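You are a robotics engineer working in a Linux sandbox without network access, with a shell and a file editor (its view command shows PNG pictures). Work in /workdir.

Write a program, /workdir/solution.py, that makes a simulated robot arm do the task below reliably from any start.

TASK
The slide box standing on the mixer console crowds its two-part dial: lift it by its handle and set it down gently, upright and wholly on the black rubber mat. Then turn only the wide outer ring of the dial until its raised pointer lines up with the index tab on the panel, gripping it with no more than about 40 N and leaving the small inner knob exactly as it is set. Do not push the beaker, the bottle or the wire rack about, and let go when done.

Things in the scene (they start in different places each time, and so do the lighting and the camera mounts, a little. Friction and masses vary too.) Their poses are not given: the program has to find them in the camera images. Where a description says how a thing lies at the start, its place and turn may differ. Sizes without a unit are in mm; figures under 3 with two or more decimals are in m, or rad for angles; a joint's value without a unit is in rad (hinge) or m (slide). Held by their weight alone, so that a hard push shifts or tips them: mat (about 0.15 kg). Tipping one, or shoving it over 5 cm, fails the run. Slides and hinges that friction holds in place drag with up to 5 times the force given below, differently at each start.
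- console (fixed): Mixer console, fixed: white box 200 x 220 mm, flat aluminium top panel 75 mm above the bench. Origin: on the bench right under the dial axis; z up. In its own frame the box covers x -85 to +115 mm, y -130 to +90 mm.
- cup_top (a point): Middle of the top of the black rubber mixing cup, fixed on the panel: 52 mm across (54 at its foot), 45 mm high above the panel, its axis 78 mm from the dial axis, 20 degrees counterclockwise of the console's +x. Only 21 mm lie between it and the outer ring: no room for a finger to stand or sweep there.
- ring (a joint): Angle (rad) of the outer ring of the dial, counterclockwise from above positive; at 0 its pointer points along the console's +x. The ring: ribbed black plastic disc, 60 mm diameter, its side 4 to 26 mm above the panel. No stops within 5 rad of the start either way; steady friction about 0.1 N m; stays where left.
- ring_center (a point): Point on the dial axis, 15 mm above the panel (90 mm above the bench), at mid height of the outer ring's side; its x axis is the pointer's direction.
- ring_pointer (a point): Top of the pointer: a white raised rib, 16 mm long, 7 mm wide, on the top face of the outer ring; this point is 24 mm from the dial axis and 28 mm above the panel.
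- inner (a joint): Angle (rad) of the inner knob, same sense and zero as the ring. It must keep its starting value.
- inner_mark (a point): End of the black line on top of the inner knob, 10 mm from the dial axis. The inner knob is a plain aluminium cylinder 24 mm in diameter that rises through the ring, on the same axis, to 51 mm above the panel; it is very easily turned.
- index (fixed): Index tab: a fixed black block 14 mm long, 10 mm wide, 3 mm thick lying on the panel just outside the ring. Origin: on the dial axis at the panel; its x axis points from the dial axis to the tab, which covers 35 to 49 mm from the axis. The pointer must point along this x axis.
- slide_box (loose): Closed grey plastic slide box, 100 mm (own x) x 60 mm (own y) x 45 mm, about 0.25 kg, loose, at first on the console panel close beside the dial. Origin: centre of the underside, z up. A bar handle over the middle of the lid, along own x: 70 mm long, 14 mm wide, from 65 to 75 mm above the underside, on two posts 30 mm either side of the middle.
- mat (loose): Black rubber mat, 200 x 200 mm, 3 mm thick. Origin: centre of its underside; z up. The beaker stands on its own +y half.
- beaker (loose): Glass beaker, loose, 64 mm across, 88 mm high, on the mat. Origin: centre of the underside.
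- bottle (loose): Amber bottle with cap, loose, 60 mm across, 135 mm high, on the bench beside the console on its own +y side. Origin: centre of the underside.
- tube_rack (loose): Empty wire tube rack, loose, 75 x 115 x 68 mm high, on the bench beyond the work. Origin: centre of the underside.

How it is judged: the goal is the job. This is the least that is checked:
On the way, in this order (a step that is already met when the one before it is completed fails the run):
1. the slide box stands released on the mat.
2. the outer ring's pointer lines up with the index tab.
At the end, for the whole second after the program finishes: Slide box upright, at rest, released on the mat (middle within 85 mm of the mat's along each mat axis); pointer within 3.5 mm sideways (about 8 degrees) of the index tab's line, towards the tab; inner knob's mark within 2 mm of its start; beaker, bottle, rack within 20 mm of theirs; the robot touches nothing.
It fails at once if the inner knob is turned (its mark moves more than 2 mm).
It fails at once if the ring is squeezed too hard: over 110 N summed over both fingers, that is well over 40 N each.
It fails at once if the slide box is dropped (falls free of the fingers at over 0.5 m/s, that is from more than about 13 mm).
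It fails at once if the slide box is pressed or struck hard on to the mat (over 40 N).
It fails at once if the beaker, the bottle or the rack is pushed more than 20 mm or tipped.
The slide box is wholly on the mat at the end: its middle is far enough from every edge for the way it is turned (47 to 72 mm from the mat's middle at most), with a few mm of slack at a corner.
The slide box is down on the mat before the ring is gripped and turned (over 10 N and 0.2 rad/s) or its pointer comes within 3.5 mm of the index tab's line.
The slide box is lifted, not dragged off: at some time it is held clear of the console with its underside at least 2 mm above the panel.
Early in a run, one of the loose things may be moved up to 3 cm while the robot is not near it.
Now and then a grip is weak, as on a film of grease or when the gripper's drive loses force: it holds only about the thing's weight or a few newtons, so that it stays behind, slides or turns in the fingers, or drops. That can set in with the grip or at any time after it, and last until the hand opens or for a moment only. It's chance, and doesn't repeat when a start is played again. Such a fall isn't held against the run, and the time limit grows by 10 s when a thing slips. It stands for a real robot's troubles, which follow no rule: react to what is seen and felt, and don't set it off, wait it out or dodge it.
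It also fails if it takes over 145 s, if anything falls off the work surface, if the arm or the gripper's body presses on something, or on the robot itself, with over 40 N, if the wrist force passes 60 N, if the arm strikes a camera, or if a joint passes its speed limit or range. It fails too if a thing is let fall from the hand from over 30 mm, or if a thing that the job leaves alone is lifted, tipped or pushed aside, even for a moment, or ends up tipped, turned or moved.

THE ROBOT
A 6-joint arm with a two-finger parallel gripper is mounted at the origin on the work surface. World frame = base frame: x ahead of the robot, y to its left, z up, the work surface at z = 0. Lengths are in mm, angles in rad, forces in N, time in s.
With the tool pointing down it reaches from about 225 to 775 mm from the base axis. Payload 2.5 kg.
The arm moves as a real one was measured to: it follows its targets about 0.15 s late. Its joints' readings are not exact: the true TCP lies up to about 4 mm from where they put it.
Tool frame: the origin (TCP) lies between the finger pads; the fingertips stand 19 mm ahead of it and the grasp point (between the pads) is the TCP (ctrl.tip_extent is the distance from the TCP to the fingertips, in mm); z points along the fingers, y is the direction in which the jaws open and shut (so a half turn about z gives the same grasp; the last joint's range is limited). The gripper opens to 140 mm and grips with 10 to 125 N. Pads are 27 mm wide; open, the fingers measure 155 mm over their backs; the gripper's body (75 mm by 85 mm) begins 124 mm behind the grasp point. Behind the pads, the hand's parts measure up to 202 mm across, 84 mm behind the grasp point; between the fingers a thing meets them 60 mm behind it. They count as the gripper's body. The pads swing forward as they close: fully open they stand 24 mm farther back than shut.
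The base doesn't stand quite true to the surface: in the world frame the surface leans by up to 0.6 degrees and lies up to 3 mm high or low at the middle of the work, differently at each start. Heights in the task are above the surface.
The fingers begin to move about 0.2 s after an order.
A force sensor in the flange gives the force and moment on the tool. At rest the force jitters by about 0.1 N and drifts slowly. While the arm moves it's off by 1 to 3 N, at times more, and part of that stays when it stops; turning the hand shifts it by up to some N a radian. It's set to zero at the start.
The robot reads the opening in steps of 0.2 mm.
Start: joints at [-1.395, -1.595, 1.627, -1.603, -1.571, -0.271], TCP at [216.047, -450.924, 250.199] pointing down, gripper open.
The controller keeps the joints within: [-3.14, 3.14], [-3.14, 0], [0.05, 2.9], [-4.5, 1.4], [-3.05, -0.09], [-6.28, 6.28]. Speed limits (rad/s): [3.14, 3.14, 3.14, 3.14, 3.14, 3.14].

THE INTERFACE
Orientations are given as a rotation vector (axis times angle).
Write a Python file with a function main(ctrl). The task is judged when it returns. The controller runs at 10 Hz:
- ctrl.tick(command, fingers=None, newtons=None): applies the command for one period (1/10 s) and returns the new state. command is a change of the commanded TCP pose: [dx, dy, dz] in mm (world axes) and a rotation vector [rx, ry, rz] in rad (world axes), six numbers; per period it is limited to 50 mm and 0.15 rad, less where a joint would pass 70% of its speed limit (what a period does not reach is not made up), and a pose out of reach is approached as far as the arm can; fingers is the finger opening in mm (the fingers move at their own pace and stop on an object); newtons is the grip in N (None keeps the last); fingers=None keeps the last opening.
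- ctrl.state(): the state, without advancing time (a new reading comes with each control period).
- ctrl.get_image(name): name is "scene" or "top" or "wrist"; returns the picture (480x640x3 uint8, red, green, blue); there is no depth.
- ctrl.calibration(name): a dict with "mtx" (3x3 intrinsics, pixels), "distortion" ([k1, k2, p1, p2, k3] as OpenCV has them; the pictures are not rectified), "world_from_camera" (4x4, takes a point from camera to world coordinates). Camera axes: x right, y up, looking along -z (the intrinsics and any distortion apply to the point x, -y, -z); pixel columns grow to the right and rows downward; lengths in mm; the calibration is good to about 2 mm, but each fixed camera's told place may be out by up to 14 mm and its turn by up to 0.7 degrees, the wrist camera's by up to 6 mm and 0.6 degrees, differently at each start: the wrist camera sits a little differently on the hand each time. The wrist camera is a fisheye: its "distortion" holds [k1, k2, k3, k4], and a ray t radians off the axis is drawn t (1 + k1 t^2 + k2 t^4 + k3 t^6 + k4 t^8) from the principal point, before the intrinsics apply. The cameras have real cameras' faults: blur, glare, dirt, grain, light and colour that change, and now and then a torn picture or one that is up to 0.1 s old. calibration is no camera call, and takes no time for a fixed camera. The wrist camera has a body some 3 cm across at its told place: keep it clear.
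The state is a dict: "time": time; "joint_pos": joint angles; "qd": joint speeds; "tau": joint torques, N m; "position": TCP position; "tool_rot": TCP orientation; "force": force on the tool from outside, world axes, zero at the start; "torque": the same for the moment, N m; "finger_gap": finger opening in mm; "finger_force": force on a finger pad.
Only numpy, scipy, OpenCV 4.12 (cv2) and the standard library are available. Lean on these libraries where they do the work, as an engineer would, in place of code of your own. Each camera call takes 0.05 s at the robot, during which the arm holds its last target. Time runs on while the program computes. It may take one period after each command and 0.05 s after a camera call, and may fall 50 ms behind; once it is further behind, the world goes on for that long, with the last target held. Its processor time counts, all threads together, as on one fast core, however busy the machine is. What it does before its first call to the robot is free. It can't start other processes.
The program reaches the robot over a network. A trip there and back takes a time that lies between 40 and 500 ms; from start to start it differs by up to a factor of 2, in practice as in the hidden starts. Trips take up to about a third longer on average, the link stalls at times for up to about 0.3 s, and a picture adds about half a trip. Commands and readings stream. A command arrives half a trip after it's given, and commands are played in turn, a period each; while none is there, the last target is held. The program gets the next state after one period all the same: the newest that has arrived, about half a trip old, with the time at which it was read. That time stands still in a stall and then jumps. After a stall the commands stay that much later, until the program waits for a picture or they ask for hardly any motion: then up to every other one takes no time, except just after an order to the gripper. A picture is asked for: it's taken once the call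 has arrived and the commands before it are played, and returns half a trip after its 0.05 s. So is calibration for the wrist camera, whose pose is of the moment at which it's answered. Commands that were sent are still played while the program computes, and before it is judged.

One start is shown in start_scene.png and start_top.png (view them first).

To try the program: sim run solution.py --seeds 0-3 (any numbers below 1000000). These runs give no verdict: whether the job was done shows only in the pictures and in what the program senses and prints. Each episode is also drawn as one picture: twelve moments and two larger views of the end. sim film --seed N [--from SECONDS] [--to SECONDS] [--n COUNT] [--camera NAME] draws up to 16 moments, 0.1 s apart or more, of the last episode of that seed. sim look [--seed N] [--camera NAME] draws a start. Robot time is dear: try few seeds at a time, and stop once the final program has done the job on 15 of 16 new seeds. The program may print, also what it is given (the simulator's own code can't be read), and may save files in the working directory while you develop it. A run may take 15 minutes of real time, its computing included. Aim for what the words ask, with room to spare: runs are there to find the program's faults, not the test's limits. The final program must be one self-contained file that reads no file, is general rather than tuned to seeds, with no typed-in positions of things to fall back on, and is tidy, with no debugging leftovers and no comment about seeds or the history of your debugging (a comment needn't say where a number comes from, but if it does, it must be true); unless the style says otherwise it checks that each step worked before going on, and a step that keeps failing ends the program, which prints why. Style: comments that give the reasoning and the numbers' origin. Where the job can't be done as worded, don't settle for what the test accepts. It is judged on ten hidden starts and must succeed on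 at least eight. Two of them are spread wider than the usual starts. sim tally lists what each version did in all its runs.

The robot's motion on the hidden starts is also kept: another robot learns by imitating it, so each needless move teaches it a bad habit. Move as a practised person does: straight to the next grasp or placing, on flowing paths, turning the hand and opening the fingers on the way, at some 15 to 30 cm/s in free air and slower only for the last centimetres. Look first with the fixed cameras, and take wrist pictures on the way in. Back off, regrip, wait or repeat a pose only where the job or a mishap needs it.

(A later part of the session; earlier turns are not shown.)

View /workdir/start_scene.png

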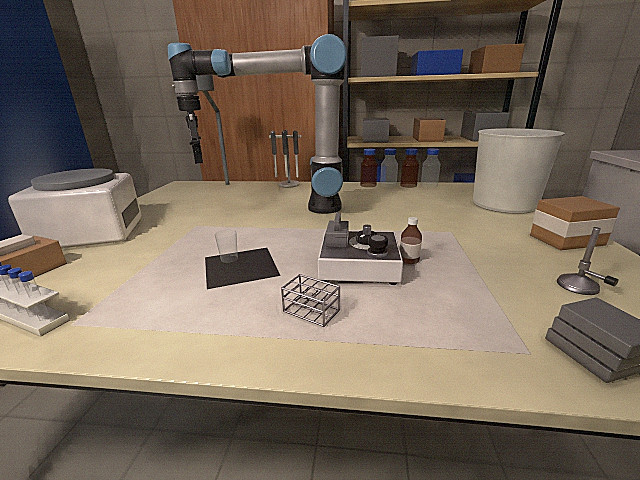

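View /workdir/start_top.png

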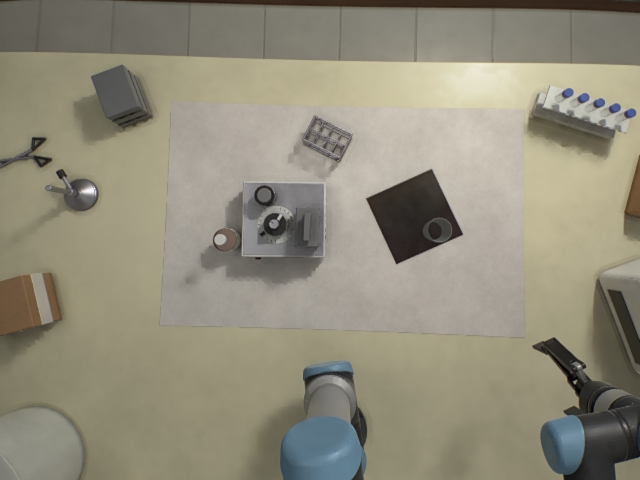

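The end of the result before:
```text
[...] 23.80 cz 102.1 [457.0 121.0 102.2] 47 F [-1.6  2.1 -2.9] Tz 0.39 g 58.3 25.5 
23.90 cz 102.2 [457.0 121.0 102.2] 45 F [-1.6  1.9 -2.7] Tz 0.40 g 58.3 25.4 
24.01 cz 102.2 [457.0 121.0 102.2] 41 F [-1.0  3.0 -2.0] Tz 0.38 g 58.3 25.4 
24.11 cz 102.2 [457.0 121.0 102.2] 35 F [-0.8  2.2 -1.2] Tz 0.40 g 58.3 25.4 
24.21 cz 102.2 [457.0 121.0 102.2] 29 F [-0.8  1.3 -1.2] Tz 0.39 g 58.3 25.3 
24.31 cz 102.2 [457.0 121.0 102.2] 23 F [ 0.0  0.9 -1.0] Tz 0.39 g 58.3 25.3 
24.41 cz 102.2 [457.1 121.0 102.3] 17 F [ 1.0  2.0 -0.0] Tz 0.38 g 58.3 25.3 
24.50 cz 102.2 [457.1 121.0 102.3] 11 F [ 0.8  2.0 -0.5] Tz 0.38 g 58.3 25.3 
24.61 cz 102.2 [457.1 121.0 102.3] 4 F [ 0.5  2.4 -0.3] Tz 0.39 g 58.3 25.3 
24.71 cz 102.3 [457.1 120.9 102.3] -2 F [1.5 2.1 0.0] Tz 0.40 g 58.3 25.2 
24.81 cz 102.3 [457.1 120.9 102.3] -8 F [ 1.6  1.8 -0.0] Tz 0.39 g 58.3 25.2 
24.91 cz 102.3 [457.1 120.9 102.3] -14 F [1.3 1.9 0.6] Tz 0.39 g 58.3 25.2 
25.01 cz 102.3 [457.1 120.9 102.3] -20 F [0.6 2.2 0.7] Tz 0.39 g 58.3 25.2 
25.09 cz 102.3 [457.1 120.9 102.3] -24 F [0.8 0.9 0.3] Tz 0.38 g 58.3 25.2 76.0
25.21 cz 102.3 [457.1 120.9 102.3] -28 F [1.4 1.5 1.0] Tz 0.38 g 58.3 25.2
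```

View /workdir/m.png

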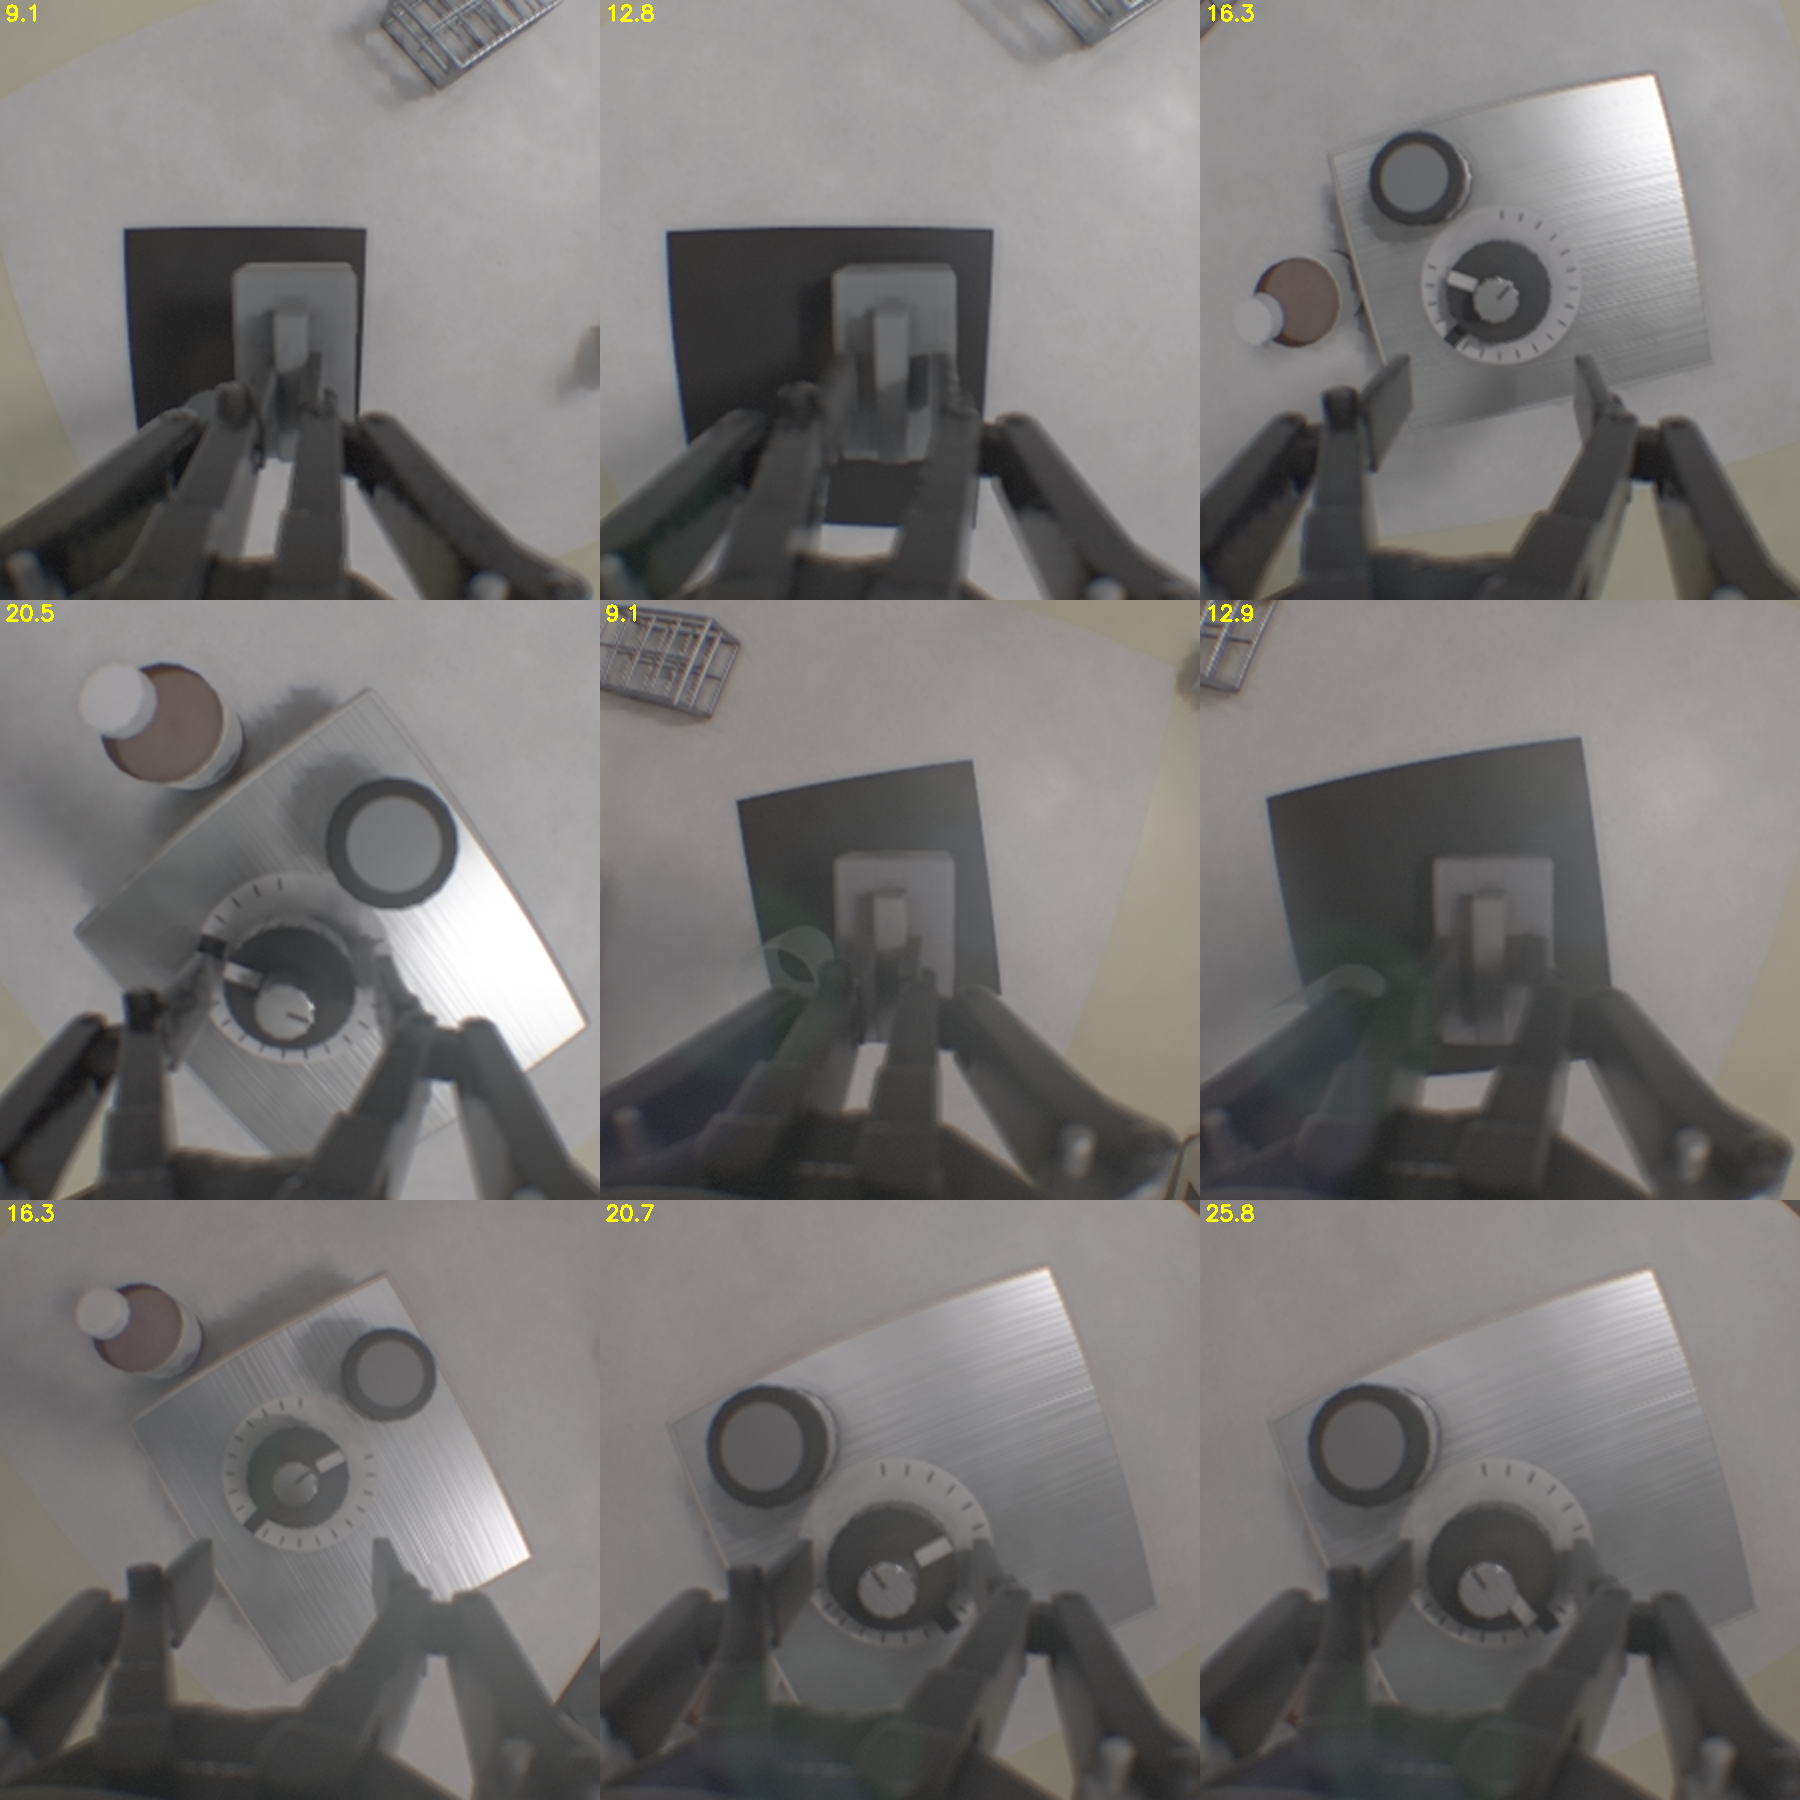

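```bash
cd /workdir; python3 - <<'E'
s=open('part1.py').read()
s=s.replace('''    score, pose = plan.best(lambda yaw: model, mat[2], [0.0], 2, on_mat)''','''    in_reach = np.linalg.norm(plan.places - centre, axis=2) <= reach
    score, pose = plan.best(lambda yaw: model, mat[2], [0.0], 2, on_mat & in_reach)''')
s=s.replace("def find_mat(view, centre, reach, z, yaws):","def find_mat(view, centre, reach, z, z_spread, yaws):").replace("return fit_pose(view, mat_model(), pose, 0.1)","return fit_pose(view, mat_model(), pose, z_spread)")
s=s.replace('''    _, pose = plan.best(lambda yaw: mat_model(), z, yaws, 8)
''','''    _, pose = plan.best(lambda yaw: mat_model(), z, yaws, 8)
    pose, _ = fit(view, mat_model(), level, pose, pose, np.array([20, 20, 0.1, 0.3]), reaches=(6, 4))
''')
open('part1.py','w').write(s)

s=open('part2.py').read()
s=s.replace('''    def top_view(self):
        image, self.state = self.ctrl.get_image("top"), self.ctrl.state()
        return View(image, self.calibration["top"], self.calibration["top"]["world_from_camera"])''','''    def top_view(self, shift=(0, 0, 0)):
        image, self.state = self.ctrl.get_image("top"), self.ctrl.state()
        told = self.calibration["top"]
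        return View(image, told, frame(shift) @ told["world_from_camera"])''')
s=s.replace('''            view = View(image, self.calibration["wrist"], self.told_mount, fisheye=True)
''','''            short = np.linalg.norm(self.reading()[:3] - self.pose[:3]) > 3
            if short and np.abs(self.state["qd"]).max() < 0.01:
                self.pose[:3] = self.reading()[:3]  # a target out of reach is not made up later
            view = View(image, self.calibration["wrist"], self.told_mount, fisheye=True)
''')
a=s.index("def retry"); b=s.index("def room_on_mat")
s=s[:a]+s[b:]
a=s.index("class Job:"); b=s.index("def main")
s=s[:a]+'''class Job:
    """The steps of the task, and the latest that is known of the things."""

    def __init__(self, ctrl):
        self.robot = Robot(ctrl)
        self.console = self.box = self.mat = self.beaker = self.pointer = self.tab = None
        self.top_error = None

    @property
    def bench(self):
        return self.console[2] - PANEL_Z

    def retry(self, look, what, wrist=True):
        """A torn picture is cured by another; dirt or glare by a wrist view from somewhere else."""
        for attempt in range(TRIES):
            if wrist and attempt > 1:
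                aside = turned((-15, 35 if attempt == 2 else -70), self.robot.pose[3])
                self.robot.move(self.robot.pose + [*aside, 10, 0])
            result = look()
            if result is not None:
                return result
        raise Failure(f"could not make out {what}")

    def survey(self):
        """Find everything from above, well enough to plan the ways, while the arm hides nothing."""
        def look():
            view = self.robot.top_view()
            console, score = find_console(view, *WORKSPACE, PANEL_Z, 2.5, np.radians(np.arange(-180, 180, 2)))
            mat, support = find_mat(view, *WORKSPACE, MAT_THICK, 0.1, np.radians(np.arange(0, 90, 6)))
            beaker, glass = find_beaker(view, mat, mat[:2], MAT_HALF * np.sqrt(2))
            print("top mat", score, mat, support, beaker, glass) #DBG
            return (view, console, mat, beaker) if score > 0.55 and support > 0.4 and glass > 0.2 else None

        view, rough, self.mat, self.beaker = self.retry(look, "console, mat and beaker", wrist=False)
        console = self.console = fit_pose(view, console_model(view.eye(rough)), rough, 0.1)[0]
        self.pointer, self.tab = find_pointer(view, console)[0], find_tab(view, console)[0]
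        middle = console[:2] + turned(PANEL_MIDDLE, console[3])
        yaws = console[3] + np.arange(-1.5, 1.6, 0.1)
        self.box = find_box(view, middle, 115, PANEL_Z, 3.0, yaws, 1, console=console)[0]
        print("top", self.console, self.box, np.degrees([self.pointer, self.tab])) #DBG

    # -- the box

    def go_to_see_box(self):
        """Stop short of the box: the camera, 70 mm ahead of the TCP, sees it clear of the fingers."""
        robot = self.robot
        yaw = robot.nearest_yaw(self.box[3], self.box)
        look = np.r_[self.box[:2] - turned((60, -10), yaw), PANEL_Z + HANDLE_TOP + 55, yaw]
        rise = [at_height(robot.pose, look[2])] if robot.pose[2] < look[2] else []
        robot.move(*rise, look, gap=LOOK_GAP, gap_from=0.5)

    def measure_box(self):
        """The dial shows how far the top camera is out; the box may also have been moved 3 cm."""
        def look():
            view = self.robot.wrist_view()
            console, support = measure_console(view, self.console, 45)
            guess = self.box[:2] + console[:2] - self.console[:2]
            yaws = self.box[3] + np.arange(-0.45, 0.46, 0.05)
            box, score = find_box(view, guess, 62, console[2], 1.5, yaws, 1, console=console)
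            print("wrist", console, support, box, score, box[:2] - guess) #DBG
            return (console, box) if support > 0.5 and score > 0.35 else None

        self.go_to_see_box()
        console, self.box = self.retry(look, "the slide box")
        self.top_error, self.console = console[:3] - self.console[:3], console
        self.mat[:3] += self.top_error
        self.beaker += self.top_error[:2]

    def find_box_again(self):
        """After a slip: search round the place of the loss, on the panel and down on bench or mat."""
        def look():
            view, found = self.robot.wrist_view(), []
            for z in (self.console[2], self.bench + MAT_THICK / 2):
                pose, score = find_box(view, self.box[:2], 130, z, 3.0, np.arange(0, np.pi, 0.1), 0)
                print("  again", pose, score) #DBG
                if over_panel(pose[:2], self.console) == (z == self.console[2]) and score > 0.42:
                    found.append((score, pose))
            if not found:
                return None
            score, pose = max(found, key=lambda f: f[0])
            yaws = pose[3] + np.add.outer([0, np.pi], np.arange(-0.2, 0.21, 0.1)).ravel()
            fallen = find_box(view, pose[:2], 60, pose[2], 3.0, yaws, 0, fallen_box_model)[1]
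            print("  fallen", fallen) #DBG
            if fallen > score + 0.12:
                raise Failure("the slide box has fallen on its side, and this program cannot right it")
            return find_box(view, pose[:2], 8, pose[2], 1.5, pose[3] + np.arange(-0.1, 0.11, 0.05), 0)[0]

        # Look again from nearer if it turns up far from where it was sought.
        for _ in range(2):
            self.go_to_see_box()
            sought, self.box = self.box, self.retry(look, "the slide box near where it slipped")
            if np.linalg.norm(self.box[:2] - sought[:2]) < 50:
                break

    def update_mat(self, view, z_spread):
        """Mat or beaker may have been moved 3 cm. A hidden beaker keeps its place on the mat."""
        yaws = self.mat[3] + np.arange(-0.3, 0.31, 0.075)
        mat, support = find_mat(view, self.mat[:2], 55, self.mat[2], z_spread, yaws)
        if support < 0.7:
            return False
        expected = mat[:2] + turned(self.beaker - self.mat[:2], mat[3] - self.mat[3])
        beaker, score = find_beaker(view, mat, expected, 36)
        print("mat", mat, support, beaker, score, beaker - expected, mat - self.mat) #DBG
        self.mat, self.beaker = mat, beaker if score > 0.33 else expected
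        return True

    def pick(self, first):
        """Grip the handle, once more if the grip feels weak; True if it is sound."""
        robot = self.robot

        def glance():
            """The time that the fingers need is free for a last top picture of the mat."""
            self.update_mat(robot.top_view(self.top_error), 0.1)

        grasp = np.r_[self.box[:2], self.box[2] + HANDLE_TCP, robot.nearest_yaw(self.box[3])]
        robot.move(at_height(grasp, robot.pose[2] - 15), grasp, gap=HANDLE_GAP, slow=[(15, 80)])
        for meanwhile in (glance if first else None, None):
            if robot.grip(BOX_GRIP, HANDLE_WIDTH, meanwhile=meanwhile):
                return True
            missed = abs(robot.gap - HANDLE_WIDTH) > 4
            robot.release(HANDLE_GAP, HANDLE_WIDTH)
            if missed:
                break
        return False

    def box_lost(self):
        """The fingers shut when the handle leaves them. Until then, note where the box is."""
        if self.robot.gap < HANDLE_WIDTH - 5:
            return True
        self.box = self.robot.reading() - [0, 0, HANDLE_TCP, 0]
        return False

    def carry(self):
        """Up, then straight across: above the beaker, and above the bottle as far as need be."""
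        robot = self.robot
        low, high = (self.bench + top + 22 + HANDLE_TCP for top in (MAT_THICK + BEAKER_TOP, BOTTLE_TOP))
        start = at_height(robot.pose, low)
        end = at_height(choose_spot(self.mat, self.beaker, robot.pose), low)
        way = np.linspace(start, end, 40)
        local = turned(way[:, :2] - self.console[:2], -self.console[3])
        # Knob, cup, and the strip beside the console's +y side in which the bottle stands.
        tall = [((0, 0), KNOB_R), (CUP_DIST * unit(CUP_ANGLE), CUP_R)]
        tall += [((x, 135), 55) for x in (-60, 0, 60)]
        swing = np.hypot(*BOX_HALF) + 4
        near = np.any([np.linalg.norm(local - p, axis=1) < r + swing for p, r in tall], axis=0)
        points = [at_height(start, high), at_height(way[near][-1], high)] if near.any() else [start]
        return robot.move(*points, end, until=self.box_lost)

    def look_over_mat(self):
        """Measure the mat, box in hand; returns how much early the box may touch down."""
        view = self.robot.wrist_view()
        held = self.robot.pose - [0, 0, HANDLE_TCP, 0]
        sag, support = find_sag(view, held)
        print("sag", sag, support) #DBG
        outline = np.vstack(rectangle(BOX_HALF + 6, 0, 0) + rectangle(BOX_HALF + 6, BOX_LID, 0))
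        view.hide(apply(level(held), outline[:, :3]))
        if not self.update_mat(view, 3):
            return None
        if support < 0.45:
            return MAX_SAG
        return min(sag + 3, MAX_SAG) if sag > 3 else 0

    def set_down(self):
        """Lower the box beside the beaker until the mat bears it; True if it then stands there."""
        robot = self.robot
        early = self.retry(self.look_over_mat, "the mat")
        spot = choose_spot(self.mat, self.beaker, robot.pose)
        down, hanging = spot[2] + HANDLE_TCP, robot.force[2]
        feel_from = down + early + 1  # the mat was met from 3 mm below to 1 above its measured height
        beside = at_height(spot, down + BEAKER_TOP + 10)
        if self.box_lost() or not robot.move(beside, at_height(spot, feel_from), corner=20,
                                             slow=[(20, 90), (4, 30)], until=self.box_lost):
            return False
        # The loop also ends well below the mat or after 15 s: a weak grip cannot press.
        for _ in range(150):
            height = robot.reading()[2]
            # While the arm still brakes, the force reading can be out by some newtons.
            touch = TOUCH_FORCE if height < feel_from + 0.5 else 2.5 * TOUCH_FORCE
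            if robot.force[2] - hanging > touch or height < down - 7:
                break
            robot.step(at_height(spot, np.clip(height - TOUCH_LEAD, robot.pose[2] - 0.3, robot.pose[2])))
            if self.box_lost():
                return False
        print("touch", height - down, "room", room_on_mat(spot[:2], spot[3], self.mat), "r", np.hypot(*spot[:2]), robot.state["time"]) #DBG
        view = robot.release(RELEASE_GAP, HANDLE_WIDTH)
        self.box, score = find_box(view, spot[:2], 15, spot[2], 1.5, spot[3] + np.arange(-0.1, 0.11, 0.05), -1)
        print("placed", self.box - spot, score) #DBG
        return score > 0.2 and self.box_on_mat(4)

    def box_on_mat(self, margin):
        return self.box[2] < self.bench + 15 and room_on_mat(self.box[:2], self.box[3], self.mat) > margin

    def move_box(self):
        self.measure_box()
        for attempt in range(TRIES):
            if self.pick(first=attempt == 0) and self.carry() and self.set_down():
                return
            print("The box slipped or is not where it should be; looking for it again.")
            self.find_box_again()
            if self.box_on_mat(15):  # the mat may be known from the top camera only
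                return
        raise Failure("the slide box could not be brought on to the mat")

    # -- the dial

    def next_stroke(self):
        """Hand yaw to grip at and angle to turn: equal strokes, centred on jaws square to the cup."""
        left = wrap(self.tab - self.pointer)
        stroke = left / max(np.ceil(abs(left) / MAX_STROKE), 1) + np.sign(left) * WIND_UP
        return self.robot.nearest_yaw(self.console[3] + CUP_ANGLE - stroke / 2), stroke

    def read_dial(self, view, z_spread):
        """Update the dial's axis and the pointer; False if the picture is not clear enough."""
        model = console_model(view.eye(self.console))
        console, support = fit_pose(view, model, self.console, z_spread, 0.01)
        pointer, clarity = find_pointer(view, console)
        print("dial", console, console - self.console, support, np.degrees(wrap(pointer - self.tab)), clarity, self.robot.state["time"]) #DBG
        if support < 0.45 or clarity < 0.45:
            return False
        self.console, self.pointer = console, pointer
        return True

    def go_to_see_dial(self):
        """Over the bottle's height to just short of the dial, where nothing hides pointer or tab."""
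        robot = self.robot

        def look():
            view = robot.wrist_view(settle=3)
            if not self.read_dial(view, 2):
                return None
            tab, clarity = find_tab(view, self.console)
            print("tab", np.degrees([tab, wrap(tab - self.tab)]), clarity) #DBG
            return tab if clarity > 0.45 else None

        yaw, high = self.next_stroke()[0], self.bench + BOTTLE_TOP + TIP + 22
        short = np.r_[self.console[:2] - turned((35, 0), yaw), high, yaw]
        robot.move(at_height(robot.pose, high), short, corner=50, gap=RING_GAP, gap_from=0.4)
        self.tab = self.retry(look, "the dial's pointer and tab")

    def turn_ring(self):
        """Stroke by stroke, reading the pointer after each, so that a slip is simply made up."""
        robot = self.robot
        self.go_to_see_dial()
        for _ in range(2 + TRIES):
            yaw, stroke = self.next_stroke()
            grip = np.r_[self.console[:2], self.console[2] + RING_TCP, yaw]
            if robot.pose[2] > grip[2] + 10:
                # Centred and turned before the fingertips are down at the height of knob and cup.
                robot.move(grip + [0, 0, 58, 0], grip, corner=20, slow=[(15, 80)])
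            else:
                robot.move(grip)
            if robot.grip(RING_GRIP, 2 * RING_R, RING_STAGES):
                robot.twist(stroke)
            if not self.read_dial(robot.release(RING_GAP, 2 * RING_R), 0.1):
                self.go_to_see_dial()
            if abs(wrap(self.tab - self.pointer)) < ALIGNED:
                robot.move(at_height(robot.pose, max(robot.pose[2], grip[2] + 60)))
                return
        raise Failure("the ring's pointer does not come into line with the tab")


'''+s[b:]
s=s.replace("TOUCH_LEAD, TOUCH_FORCE = 1.2, 2.5","TOUCH_LEAD, TOUCH_FORCE = 1.2, 2.8\nMAX_SAG = 16.0  # a lapse of the grip can let the bar slide this far down to the pads' ends")
open('part2.py','w').write(s)
E
sh build.sh; awk 'length>112{print FILENAME": "FNR": "length}' solution.py; python3 -m pyflakes solution.py 2>&1 | head; sed -n 1,420p solution.py
```

```bash
cd /workdir; sim run dev.py --seeds 111,112,0 2>&1 | tee -a runs.log | grep -v drawn
cat > slip.py <<'E'

_tick=_Rec.tick
def _t(s,cmd,f=None,n=None):
    if n==RING_GRIP and f==0 and not hasattr(s,'k'): s.k=0
    if hasattr(s,'k'):
        s.k+=1
        if s.k==12: f=62
    return _tick(s,cmd,f,n)
_Rec.tick=_t
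E
(cat dev.py slip.py) > devd.py; sim run devd.py --seeds 11 | grep -v drawn
```

```text
"""Lift the slide box on to the mat, then turn the dial's outer ring to the index tab.

The top camera finds things to some 3 cm. The wrist camera, calibrated on the finger pads,
measures each of them to about 1 mm on the way in. A pose is (x, y, z, yaw), in mm and rad;
the hand points down throughout and its yaw is the heading of the tool's x axis.
"""
import copy

import cv2
import numpy as np
from numpy.lib.stride_tricks import sliding_window_view
from scipy.optimize import least_squares
from scipy.spatial.transform import Rotation

cv2.setNumThreads(1)

# Sizes from the task.
PANEL_Z, MAT_THICK, MAT_HALF = 75.0, 3.0, 100.0
PANEL_MIDDLE, PANEL_HALF = (15.0, -20.0), (100.0, 110.0)
RING_R, RING_TOP, KNOB_R, KNOB_TOP = 30.0, 26.0, 12.0, 51.0
CUP_R, CUP_TOP, CUP_DIST, CUP_ANGLE = 26.0, 45.0, 78.0, np.radians(20)
BOX_HALF, BOX_LID = np.array([50.0, 30.0]), 45.0
HANDLE_HALF, HANDLE_TOP = np.array([35.0, 7.0]), 75.0
BEAKER_R, BEAKER_TOP, BOTTLE_TOP = 32.0, 88.0, 135.0
TIP, PAD_HALF, PAD_THICK = 19.0, 13.5, 7.5
WORKSPACE = (500.0, 0.0), (275.0, 500.0)  # middle and half sizes: all the arm reaches ahead
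# Measured in wrist pictures: radii of the cup's grey insert, the dial's scale and the beaker's
# foot, and by how much blur makes each edge of a dark pad recede.
INSERT_R, SCALE_R, FOOT_R, PAD_BLUR = 18.6, 51.0, 25.5, 0.4


class Failure(Exception):
    """A step kept failing; the message says which."""


# ---------------------------------------------------------------- geometry

def unit(angle):
    return np.stack([np.cos(angle), np.sin(angle)], -1)


def wrap(angle, period=2 * np.pi):
    return (angle + period / 2) % period - period / 2


def turned(xy, angle):
    c, s = np.cos(angle), np.sin(angle)
    return np.asarray(xy) @ np.array([[c, s], [-s, c]])


def frame(position, rotvec=(0, 0, 0)):
    T = np.eye(4)
    T[:3, :3] = Rotation.from_rotvec(rotvec).as_matrix()
    T[:3, 3] = position
    return T


def level(pose):
    return frame(pose[:3], [0, 0, pose[3]])


def apply(T, points):
    return points @ T[:3, :3].T + T[:3, 3]


def over_panel(places, console):
    return np.all(np.abs(turned(places - console[:2], -console[3]) - PANEL_MIDDLE) < PANEL_HALF, axis=-1)


def can_stand(places, console):
    """Where on the panel the box's middle can be, clear of ring and cup."""
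    cup = console[:2] + CUP_DIST * unit(console[3] + CUP_ANGLE)
    clear = [np.linalg.norm(places - c, axis=-1) > CUP_R + BOX_HALF[1] for c in (console[:2], cup)]
    return over_panel(places, console) & clear[0] & clear[1]


def tip_reach(gap):
    """Fingertips ahead of the TCP: a 100 mm link's swing, fitted to 24 mm back at 140 open."""
    return TIP - 100 + np.sqrt(100 ** 2 - (gap / 2 - 5.3) ** 2)


# ---------------------------------------------------------------- edge models
# A model is a list of edges. An edge's rows hold: point, tangent, outward direction, and
# polarity (+1 brighter outside, -1 brighter inside, 0 either way).

def line(a, b, outward, polarity, spacing=3.0):
    a, b = np.array(a, float), np.array(b, float)
    length = np.linalg.norm(b - a)
    n = max(2, int(length / spacing))
    points = a + (np.arange(n)[:, None] + 0.5) / n * (b - a)
    return np.c_[points, np.tile([*(b - a) / length, *outward, polarity], (n, 1))]


def arc(centre, radius, z, polarity, middle=0.0, half=np.pi):
    n = int(half * radius)
    u, zero = unit(middle + half * ((2 * np.arange(n) + 1) / n - 1)), np.zeros(n)
    return np.c_[centre + radius * u, zero + z, -u[:, 1], u[:, 0], zero, u, zero, zero + polarity]


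def rectangle(half, z, polarity, centre=0):
    sides = []
    for out in np.array([[1, 0], [0, 1], [-1, 0], [0, -1]]):
        middle, along = centre + out * half, np.abs(out[::-1]) * half
        sides.append(line([*middle - along, z], [*middle + along, z], [*out, 0], polarity))
    return sides


def pad_model(gap):
    """Both pads' outline in the tool frame, as the camera on its +x side sees it on any ground."""
    w, y, z, edges = PAD_HALF - PAD_BLUR, gap / 2 + PAD_BLUR, tip_reach(gap), []
    for s in (-1, 1):
        back = s * (y + PAD_THICK - 2 * PAD_BLUR)
        edges += [line((2 - w, s * y, z), (w - 2, s * y, z), (0, -s, 0), 0, 1.5),
                  line((-w, s * y, z - 3), (-w, s * y, z - 25), (-1, 0, 0), 0, 2),
                  line((w, back, z - 3), (w, back, z - 28), (1, 0, 0), 0, 2),
                  line((w, s * (y + 2), z), (w, back - s * 2, z), (1, 0, 0), 0, 1)]
    return edges


def dial_model():
    return [arc(0, RING_R, RING_TOP, 1), arc(0, KNOB_R, KNOB_TOP, -1)]


def cup_model(centre=0):
    return [arc(centre, CUP_R, CUP_TOP, 1), arc(centre, INSERT_R, CUP_TOP, -1)]


def console_model(eye):
    """Origin on the panel. The cup's rim shows only on the side away from the eye."""
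    cup = CUP_DIST * unit(CUP_ANGLE)
    away = np.arctan2(*(cup - eye[:2])[::-1])
    return dial_model() + [arc(cup, CUP_R, CUP_TOP, 1, away, 1.6), cup_model(cup)[1],
                           arc(0, SCALE_R, 0, 0)]


def block_model(eye, polarity, half, height):
    """The outline has the given polarity; edges within it, grey on grey, may have either."""
    edges = []
    for top, foot in zip(rectangle(half, height, polarity), rectangle(half, 0, polarity)):
        if (eye - foot[0, :3]) @ foot[0, 6:9] > 15:  # this side faces the eye
            top[:, 9] = 0
            edges.append(foot)
        edges.append(top)
    return edges


def box_model(eye, polarity):
    """The bar shades the lid beside it, and so is the paler of the two."""
    return block_model(eye, polarity, BOX_HALF, BOX_LID) + rectangle(HANDLE_HALF, HANDLE_TOP, -1)


def fallen_box_model(eye, polarity):
    """On its long side, the 10 mm deep bar towards +y."""
    bar = rectangle(np.array([HANDLE_HALF[0], 5]), BOX_HALF[1] + HANDLE_HALF[1], 0,
                    np.array([0, HANDLE_TOP - 5 - BOX_LID / 2]))
    return block_model(eye, polarity, np.array([BOX_HALF[0], BOX_LID / 2]), 2 * BOX_HALF[1]) + bar


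def mat_model():
    """Origin on the mat's upper face."""
    return rectangle(np.full(2, MAT_HALF), 0, 1)


# ---------------------------------------------------------------- pictures

class View:
    """A picture, its camera, and a mask of the pixels that the hand leaves free."""

    def __init__(self, image, calibration, pose, fisheye=False):
        self.K, self.D = np.array(calibration["mtx"]), np.array(calibration["distortion"])
        self.pose, self.fisheye = np.array(pose), fisheye
        grey = cv2.cvtColor(image, cv2.COLOR_RGB2GRAY).astype(np.float32)
        self.grey = cv2.GaussianBlur(grey, (0, 0), 0.6)
        self.free = np.ones_like(grey)

    def project(self, points):
        """OpenCV's two lens models, without the Jacobians that make its own calls slow."""
        q = (points - self.pose[:3, 3]) @ self.pose[:3, :3] * [1, -1, -1]
        r, k = np.hypot(q[..., 0], q[..., 1]) + 1e-9, self.D
        if self.fisheye:
            t = np.arctan2(r, q[..., 2])
            scale = t * np.polyval([k[3], k[2], k[1], k[0], 1], t * t) / r
        else:
            scale = np.polyval([k[4], k[1], k[0], 1], (r / q[..., 2]) ** 2) / q[..., 2]
        return q[..., :2] * scale[..., None] * np.diag(self.K)[:2] + self.K[:2, 2]

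    def eye(self, pose):
        """The camera's place in the frame of a thing."""
        return apply(np.linalg.inv(level(pose)), self.pose[:3, 3])

    def sample(self, pixels):
        """Grey values at a 2-D array of pixels, and whether each is in plain view."""
        pixels = pixels.astype(np.float32)
        return (cv2.remap(self.grey, pixels, None, cv2.INTER_CUBIC, None, cv2.BORDER_REPLICATE),
                cv2.remap(self.free, pixels, None, cv2.INTER_NEAREST) > 0)

    def hull(self, points):
        return cv2.convexHull(np.round(self.project(points)).astype(np.int32))

    def hide(self, points):
        cv2.fillConvexPoly(self.free, self.hull(points), 0)

    def within(self, points):
        """A copy that sees only inside the outline of the points."""
        part = copy.copy(self)
        part.free = self.free * cv2.fillConvexPoly(np.zeros_like(self.free), self.hull(points), 1)
        return part

    def hide_hand(self, tool, gap):
        """Mask pads, links and body; the links' bounds were sized on wrist pictures."""
        y, z = gap / 2, tip_reach(gap)
        for s in (-1, 1):
            pad = [(x, s * b, c) for x in (-15, 15) for b in (y - 1.5, y + 9.5) for c in (z + 2, z - 66)]
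            links = [(x, s * b, z - 62) for x in (-16, 16) for b in (y + 2, y + 40)]
            links += [(x, s * b, -130) for x in (-21, 21) for b in (4, 60 + y / 2)]
            for part in (pad, links):
                self.hide(apply(tool, np.array(part)))
        self.hide(apply(tool, np.array([(x, b, c) for x in (-45, 16) for b in (-50, 50)
                                        for c in (-115, -190)])))


class Plan:
    """A view redrawn as level maps round a centre, for trying a model at every place at once."""

    def __init__(self, view, centre, reach, size, step):
        self.view, self.step, self.maps = view, step, {}
        self.border = int(size / step) + 2
        spans = np.broadcast_to(reach, 2) // step + self.border
        self.grid = np.dstack(np.meshgrid(*[c + step * np.arange(-n, n + 1) for c, n in zip(centre, spans)]))
        self.places = self.grid[self.border:-self.border, self.border:-self.border]

    def gradient(self, z):
        """Gradient of log brightness, saturated, so that faint edges count like strong ones."""
        if z not in self.maps:
            grey, free = self.view.sample(self.view.project(np.insert(self.grid, 2, z, axis=2)))
            log = cv2.GaussianBlur(np.log(np.maximum(grey, 0) + 25), (0, 0), 0.6)
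            g = np.array([cv2.Sobel(log, cv2.CV_32F, 1, 0), cv2.Sobel(log, cv2.CV_32F, 0, 1)]) / 8
            size = np.hypot(*g)
            g *= free / (size + 0.006 + 1.5 * np.median(size[::3, ::3]))
            self.maps[z] = sliding_window_view(g, self.places.shape[:2], axis=(1, 2))
        return self.maps[z]

    def score(self, model, z, yaw=0.0, thin=1):
        """Mean agreement (at most 1) of the picture with the model's edges, at every place."""
        total, count = 0, 0
        for edge in model:
            rows = edge[thin // 2::thin]
            col, row = np.round(turned(rows[:, :2], yaw) / self.step).astype(int).T + self.border
            match = np.tensordot(turned(rows[:, 6:8], yaw).T.astype(np.float32),
                                 self.gradient(z + edge[0, 2])[:, row, col])
            total = total + (match * int(edge[0, 9]) if edge[0, 9] else np.abs(match))
            count += len(rows)
        return total / count

    def best(self, model_at, z, yaws, thin, allowed=True):
        """The best (score, pose) over the given yaws and the allowed places."""
        found = []
        for yaw in yaws:
            score = self.score(model_at(yaw), z, yaw, thin) * allowed
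            i = np.unravel_index(score.argmax(), score.shape)
            found.append((score[i], np.r_[self.places[i], z, yaw]))
        return max(found, key=lambda f: f[0])


def find_edges(view, rows, T, reach):
    """Search across each model point for its edge: pixel, normal, weight (0: none), visible."""
    p, along, out = (view.project(apply(T, rows[:, :3] + d)) for d in (0, rows[:, 3:6], rows[:, 6:9]))
    along = (along - p) / np.linalg.norm(along - p, axis=1, keepdims=True)
    normal = along[:, ::-1] * [-1, 1]
    normal *= np.sign(np.sum(normal * (out - p), axis=1, keepdims=True))
    steps = np.arange(-reach - 1, reach + 1.01, 0.5)
    across = p[:, None] + steps[:, None] * normal[:, None]
    grey = np.mean([view.sample(across + k * along[:, None])[0] for k in (-1, 0, 1)], axis=0)
    slope, steps = grey[:, 2:] - grey[:, :-2], steps[1:-1]
    slope = np.where(rows[:, 9:] == 0, np.abs(slope), slope * rows[:, 9:])
    i = np.argmax(slope * np.exp(-0.5 * (steps / reach) ** 2), axis=1).clip(1, len(steps) - 2)
    a, b, c = (slope[np.arange(len(rows)), i + k] for k in (-1, 0, 1))
    offset = steps[i] + 0.5 * np.clip(0.5 * (a - c) / np.minimum(a - 2 * b + c, -1e-6), -1, 1)
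    visible = view.sample(across)[1].all(axis=1)
    found = visible & (b > 1) & (np.abs(offset) < reach)
    return p + offset[:, None] * normal, normal, found * b / (np.abs(b) + 4), visible


def fit(view, model, place, start, prior, spread, reaches=(4, 3, 2, 2)):
    """Refine the parameters of place(), a 4x4 pose, until the model's edges lie on the picture's.

    Returns them and the share of the visible points that end within a pixel of an edge.
    """
    rows, params = np.vstack(model), np.array(start, float)
    for reach in reaches:
        target, normal, weight, visible = find_edges(view, rows, place(params), reach)

        def misfit(q):
            return np.sum((view.project(apply(place(q), rows[:, :3])) - target) * normal, axis=1)

        def residuals(q):
            # Cauchy loss on the edges only; the prior is weighed against 0.5 px of edge noise.
            e, soft = misfit(q), reach / 3
            robust = np.sign(e) * soft * np.sqrt(np.log1p((e / soft) ** 2))
            return np.r_[robust * weight, 0.5 * (q - prior) / spread]

        params = least_squares(residuals, params, x_scale="jac", max_nfev=6).x
    agree = (weight > 0) & (np.abs(misfit(params)) < 1)
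    return params, agree.sum() / max(visible.sum(), 0.4 * len(rows))


def fit_pose(view, model, pose, z_spread, yaw_spread=0.3):
    return fit(view, model, level, pose, pose, np.array([20, 20, z_spread, yaw_spread]))


# ---------------------------------------------------------------- finding things
# Each finder returns its result and a measure of how well the picture supports it.

def find_mount(view, gap):
    """The wrist camera's true pose on the hand, from a view that bears the told one."""
    model, eye = pad_model(gap), view.pose[:3, 3]

    def place(q):
        return frame(eye + q[:3], q[3:]) @ frame(-eye)

    rows = np.vstack(model)
    shifts = [np.r_[x, y, 0, 0, 0, 0] for x in range(-9, 10, 3) for y in range(-9, 10, 3)]
    start = max(shifts, key=lambda q: find_edges(view, rows, place(q), 2.5)[2].sum())
    # The told place is out by up to 6 mm and its turn by up to 0.6 degrees.
    q, support = fit(view, model, place, start, 0, np.r_[[3.0] * 3, [0.006] * 3])
    return np.linalg.inv(place(q)) @ view.pose, support


def find_console(view, centre, reach, z, step, yaws):
    """Dial and cup are round: score each once, then pair them at their known distance."""
    plan = Plan(view, centre, np.add(reach, CUP_DIST + step), RING_R, step)
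    dial, cup = plan.score(dial_model(), z, thin=2), plan.score(cup_model(), z, thin=2)
    rim = int(CUP_DIST / step) + 1
    inner = dial[rim:-rim, rim:-rim]
    row, col = np.add(np.unravel_index(np.argpartition(-inner, 200, axis=None)[:200], inner.shape), rim)
    dx, dy = np.round(CUP_DIST / step * unit(yaws + CUP_ANGLE)).astype(int).T
    score = dial[row, col][:, None] + cup[row[:, None] + dy, col[:, None] + dx]
    i, j = np.unravel_index(score.argmax(), score.shape)
    return np.r_[plan.places[row[i], col[i]], z, yaws[j]], score[i, j] / 2


def measure_console(view, guess, reach):
    pose, _ = find_console(view, guess[:2], reach, guess[2], 1.5, guess[3] + np.arange(-0.16, 0.17, 0.02))
    return fit_pose(view, console_model(view.eye(pose)), pose, 5)


def find_box(view, centre, reach, z, step, yaws, polarity, model=box_model, console=None):
    """The box is darker than the panel (polarity 1) and paler than the mat (-1).

    Given the console, only places where the box can stand on it are tried.
    """
    plan = Plan(view, centre, reach, np.hypot(*BOX_HALF), step)
    allowed = True if console is None else can_stand(plan.places, console)
    score, pose = plan.best(lambda yaw: model(view.eye(np.r_[centre, z, yaw]), polarity), z, yaws, 2, allowed)
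    return fit_pose(view, model(view.eye(pose), polarity), pose, 0.05)[0], score


def find_sag(view, held):
    """How much lower the box hangs than at the pose held, from the size of its lid and bar."""
    model = [edge for edge in box_model(view.eye(held), 0) if edge[0, 2] > 0]
    q, support = fit(view, model, lambda q: level(held) @ frame(q), [0, 0, -3], 0, np.array([3, 0.25, 15]))
    return 4.4 - q[2], support  # a box that has not slid was measured at +4.4, give or take 1.5


def find_mat(view, centre, reach, z, z_spread, yaws):
    plan = Plan(view, centre, reach, MAT_HALF * np.sqrt(2), 5.0)
    _, pose = plan.best(lambda yaw: mat_model(), z, yaws, 8)
    pose, _ = fit(view, mat_model(), level, pose, pose, np.array([20, 20, 0.1, 0.3]), reaches=(6, 4))
    return fit_pose(view, mat_model(), pose, z_spread)


def find_beaker(view, mat, centre, reach):
    """The glass shows as a pale outline on the mat: the near side of its foot, flanks, rim."""
    near = np.arctan2(*(view.pose[:2, 3] - centre)[::-1])
    model = [arc(0, FOOT_R, 0, -1, near, 1.3), arc(0, BEAKER_R, BEAKER_TOP, -1)]
    model += [arc(0, (FOOT_R + BEAKER_R) / 2, BEAKER_TOP / 2, -1, near + side, 0.2) for side in (-1.3, 1.3)]
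    inside = apply(level(mat), np.vstack(rectangle(np.full(2, MAT_HALF - 7), 0, 0))[:, :3])
    plan = Plan(view.within(inside), centre, reach, BEAKER_R, 2.0)
    on_mat = np.abs(turned(plan.places - mat[:2], -mat[3])).max(axis=2) < MAT_HALF - 5
    in_reach = np.linalg.norm(plan.places - centre, axis=2) <= reach
    score, pose = plan.best(lambda yaw: model, mat[2], [0.0], 2, on_mat & in_reach)
    return pose[:2], score


def find_bar(view, console, radii, half_width, z, polarity, blocker):
    """Heading of a radial bar on the dial, from the contrast across both of its long sides.

    blocker is the (radius, height) of the part of the dial that can stand in the way.
    """
    angles = np.radians(np.arange(0, 360, 0.5))
    r, side = (g.ravel() for g in np.meshgrid(np.arange(*radii), half_width * np.array([-1, -1, 1, 1])
                                              + [-1.6, 1.6, -1.6, 1.6], indexing="ij"))
    xy = r[:, None] * unit(angles)[:, None] + side[:, None] * unit(angles + np.pi / 2)[:, None]
    grey, seen = view.sample(view.project(np.dstack([xy, np.full(xy.shape[:2], z)]) + console[:3]))
    eye = view.pose[:3, 3] - console[:3]
    for share in np.linspace(0, (blocker[1] - z) / (eye[2] - z), 4):
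        seen &= np.linalg.norm(xy + share * (eye[:2] - xy), axis=2) > blocker[0] + 1
    log = np.log(np.maximum(grey, 0) + 15).reshape(len(angles), -1, 4)
    seen = seen.reshape(log.shape).all(axis=2)
    mean = np.sum(log * seen[..., None], axis=1) / np.maximum(seen.sum(axis=1), 5)[:, None]
    left, right = (np.maximum(polarity * (mean[:, o] - mean[:, i]), 0) for o, i in ((0, 1), (3, 2)))
    score = np.sqrt(left * right)
    off = wrap(angles - angles[score.argmax()])
    peak = np.maximum(score - 0.6 * score.max(), 0) * (np.abs(off) < 0.2) + 1e-12
    rival = score[np.abs(off) > 0.35].max()
    return angles[score.argmax()] + np.average(off, weights=peak), 1 - (rival + 0.02) / (score.max() + 0.02)


def find_pointer(view, console):
    return find_bar(view, console, (16, 29), 3.5, RING_TOP + 2, -1, (KNOB_R, KNOB_TOP))


def find_tab(view, console):
    return find_bar(view, console, (37, 48), 5.0, 3.0, 1, (RING_R, RING_TOP))


# ---------------------------------------------------------------- motion

PERIOD, TRIES = 0.1, 4
SPEED, ACCEL = 260.0, 550.0
```

```text
seed 111: ran (27.78 s, 0.38 s of it while the program computed)
  peaks (forces smoothed over 0.04 s; joint_speed as a share of its limit): {'wrist_N': 24.55, 'joint_speed': 0.4}
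  printed:
    top mat 0.90358067 [ 476.41 -166.32    2.96    1.36] 1.0 [ 452.41 -222.32] 0.60721
    top [484.18 162.53  74.98   0.13] [494.33  77.72  75.     0.08] [  1.73 132.65]
    mount [ 1.95 -0.89 -1.93] 1.0
    wrist [485.9  178.3   75.45   0.14] 0.9153846153846154 [496.34  91.77  75.46   0.09] 0.6277624 [ 0.29 -1.72]
    mat [ 478.16 -150.54    3.39    1.36] 1.0 [ 452.15 -206.54] 0.5641828 [-2.  0.] [ 0.03  0.   -0.04 -0.  ]
    sag -1.666380482106284 0.7638888888888888
    mat [ 481.85 -154.22    7.27    1.37] 1.0 [ 455.92 -212.26] 0.5095368 [ 0. -2.] [ 3.7  -3.68  3.88  0.  ]
    touch -2.9194837106870466 room 24.340352241423687 r 483.4774082667236 12.625
    placed [-1.28  0.1   0.   -0.  ] 0.45431682
    dial [484.22 177.76  76.05   0.14] [-1.68 -0.54  0.6  -0.  ] 0.9487179487179487 -130.81161094010326 0.9690193404108562 16.425
    tab [132.46  -0.19] 0.8779122988979536
    dial [483.61 177.72  76.03   0.14] [-0.61 -0.04 -0.02 -0.  ] 0.796923076923077 -63.835664875681566 0.9330278475526885 20.6417
    dial [483.65 177.66  76.01   0.14] [ 0.04 -0.06 -0.02  0.  ] 0.8282208588957055 1.0943325841618048 0.933412534546094 25.3667
    Done: the pointer is +1.1 degrees from the tab.
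    d/r_1799220556930.pkl
seed 112: ran (28.91 s, 0.4 s of it while the program computed)
  peaks (forces smoothed over 0.04 s; joint_speed as a share of its limit): {'wrist_N': 34.96, 'joint_speed': 0.41}
  printed:
    top mat 0.8662883 [ 571.07 -262.82    2.97    0.08] 1.0 [ 637.07 -292.82] 0.3574978
    top [562.18 179.45  74.99  -0.43] [542.16  99.97  75.    -0.5 ] [343.48 191.81]
    mount [ 0.43 -3.03  0.86] 0.9358974358974359
    wrist [564.51 165.97  68.77  -0.43] 0.8435897435897436 [544.29  86.4   68.77  -0.51] 0.59148735 [-0.19 -0.1 ]
    mat [ 573.38 -276.32   -3.26    0.08] 1.0 [ 641.39 -306.32] 0.35649994 [2. 0.] [-0.01 -0.03 -0.03  0.  ]
    sag 2.607024742234011 0.9102564102564102
    mat [ 571.09 -279.64    0.35    0.07] 1.0 [ 636.94 -309.98] 0.5739468 [-2.  0.] [-2.3  -3.32  3.61 -0.  ]
    touch 2.919176794500501 room 24.808963695895642 r 595.2724287212403 11.975
    placed [ 0.3   0.8   0.01 -0.01] 0.5715529
    dial [563.62 166.09  68.88  -0.44] [-0.89  0.12  0.1  -0.  ] 0.8564102564102564 149.9444707392093 0.9508141629155629 16.3833
    tab [191.33  -0.48] 0.832255611386758
    dial [562.79 165.85  68.93  -0.43] [-0.82 -0.24  0.05  0.  ] 0.8353658536585366 73.52041948590077 0.9260483989950974 21.075
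    dial [562.83 165.86  68.95  -0.43] [0.03 0.01 0.02 0.  ] 0.8575757575757575 -0.3574060875000113 0.9193054054520836 26.3667
    Done: the pointer is -0.4 degrees from the tab.
    d/r_1799220559848.pkl
seed 0: ran (35.65 s, 0.55 s of it while the program computed)
  peaks (forces smoothed over 0.04 s; joint_speed as a share of its limit): {'wrist_N': 13.15, 'joint_speed': 0.43}
  printed:
    top mat 0.78331023 [ 573.26 -218.57    2.99    1.43] 1.0 [ 515.26 -202.57] 0.7908118
    top [555.86 141.5   74.99  -0.45] [503.2   73.9   75.    -0.36] [354.02 180.34]
    mount [ 3.54 -1.61 -0.57] 1.0
    wrist [554.6  141.8   78.    -0.44] 0.7717948717948718 [501.73  74.62  77.99  -0.36] 0.78462017 [-0.22  0.41]
    mat [ 572.01 -218.25    5.99    1.43] 1.0 [ 514.01 -202.25] 0.7667933 [0. 0.] [ 0.    0.01 -0.01 -0.  ]
    The box slipped or is not where it should be; looking for it again.
      again [501.06  73.77  77.99   2.78] 0.69542277
      again [485.67  80.27   4.5    2.71] 0.6205383
      fallen 0.6275931
    sag 4.990783279391574 0.8450704225352113
    mat [ 576.76 -217.03    3.76    1.43] 1.0 [ 520.81 -206.84] 0.40076655 [ 2. -6.] [ 4.74  1.22 -2.23 -0.  ]
    touch 3.0268042591721667 room 24.60837270329486 r 644.0509319119003 18.8083
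    placed [-1.   -0.21  0.    0.02] 0.4923674
    dial [553.2  143.49  76.    -0.45] [-1.41  1.68 -2.   -0.01] 0.7569230769230769 173.22476251855872 0.9670610943293715 23.0417
    tab [179.92  -0.42] 0.8741696325081585
    dial [553.74 141.73  76.02  -0.45] [ 0.54 -1.76  0.02  0.  ] 0.8070175438596491 85.64984812217739 0.8997691237515528 27.8167
    dial [553.68 141.8   76.04  -0.45] [-0.06  0.07  0.01  0.  ] 0.8122270742358079 -0.367170901409229 0.9577398607473933 33.2083
    Done: the pointer is -0.4 degrees from the tab.
    d/r_1799220600851.pkl
3 run
seed 11: ran (35.26 s, 0.38 s of it while the program computed)
  peaks (forces smoothed over 0.04 s; joint_speed as a share of its limit): {'wrist_N': 27.33, 'joint_speed': 0.41}
  printed:
    top mat 0.92762506 [ 376.75 -249.35    2.84    0.82] 1.0 [ 420.75 -291.35] 0.52682006
    top [477.68 112.31  74.98  -0.42] [435.48  35.17  75.    -0.38] [288.63 161.04]
    mount [ 5.04 -1.71 -4.92] 1.0
    wrist [495.77 116.6   70.56  -0.42] 0.8948717948717949 [451.05  38.72  70.56  -0.39] 0.6546859 [-2.53 -0.74]
    mat [ 394.5  -245.14   -1.77    0.82] 1.0 [ 438.5  -287.14] 0.48139697 [0. 0.] [-0.34 -0.08 -0.19 -0.  ]
    sag 5.7731196419498145 0.7948717948717948
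    mat [ 394.15 -249.11    1.94    0.81] 1.0 [ 437.77 -291.5 ] 0.47332153 [0. 0.] [-0.36 -3.97  3.71 -0.01]
    touch 1.948953794483728 room 25.02017111053422 r 440.981899706824 15.2
    placed [ 0.06 -0.98 -0.    0.01] 0.44400913
    dial [495.04 116.89  70.29  -0.43] [-0.73  0.29 -0.26 -0.  ] 0.8641025641025641 125.94539716981255 0.944361692466143 19.2667
    tab [160.17  -0.88] 0.8715557982659632
    dial [493.7  118.42  70.41  -0.43] [-1.34  1.54  0.11 -0.  ] 0.8343558282208589 107.30323577211703 0.9218874166206183 23.6167
    dial [493.86 118.37  70.49  -0.43] [ 0.16 -0.05  0.09 -0.  ] 0.8584615384615385 53.56161354123664 0.9527397469295299 28.2333
    dial [493.82 118.29  70.58  -0.43] [-0.04 -0.08  0.09  0.  ] 0.8658536585365854 0.782714567073278 0.9090013361948409 32.775
    Done: the pointer is +0.8 degrees from the tab.
    d/r_1799220700440.pkl
1 run
```

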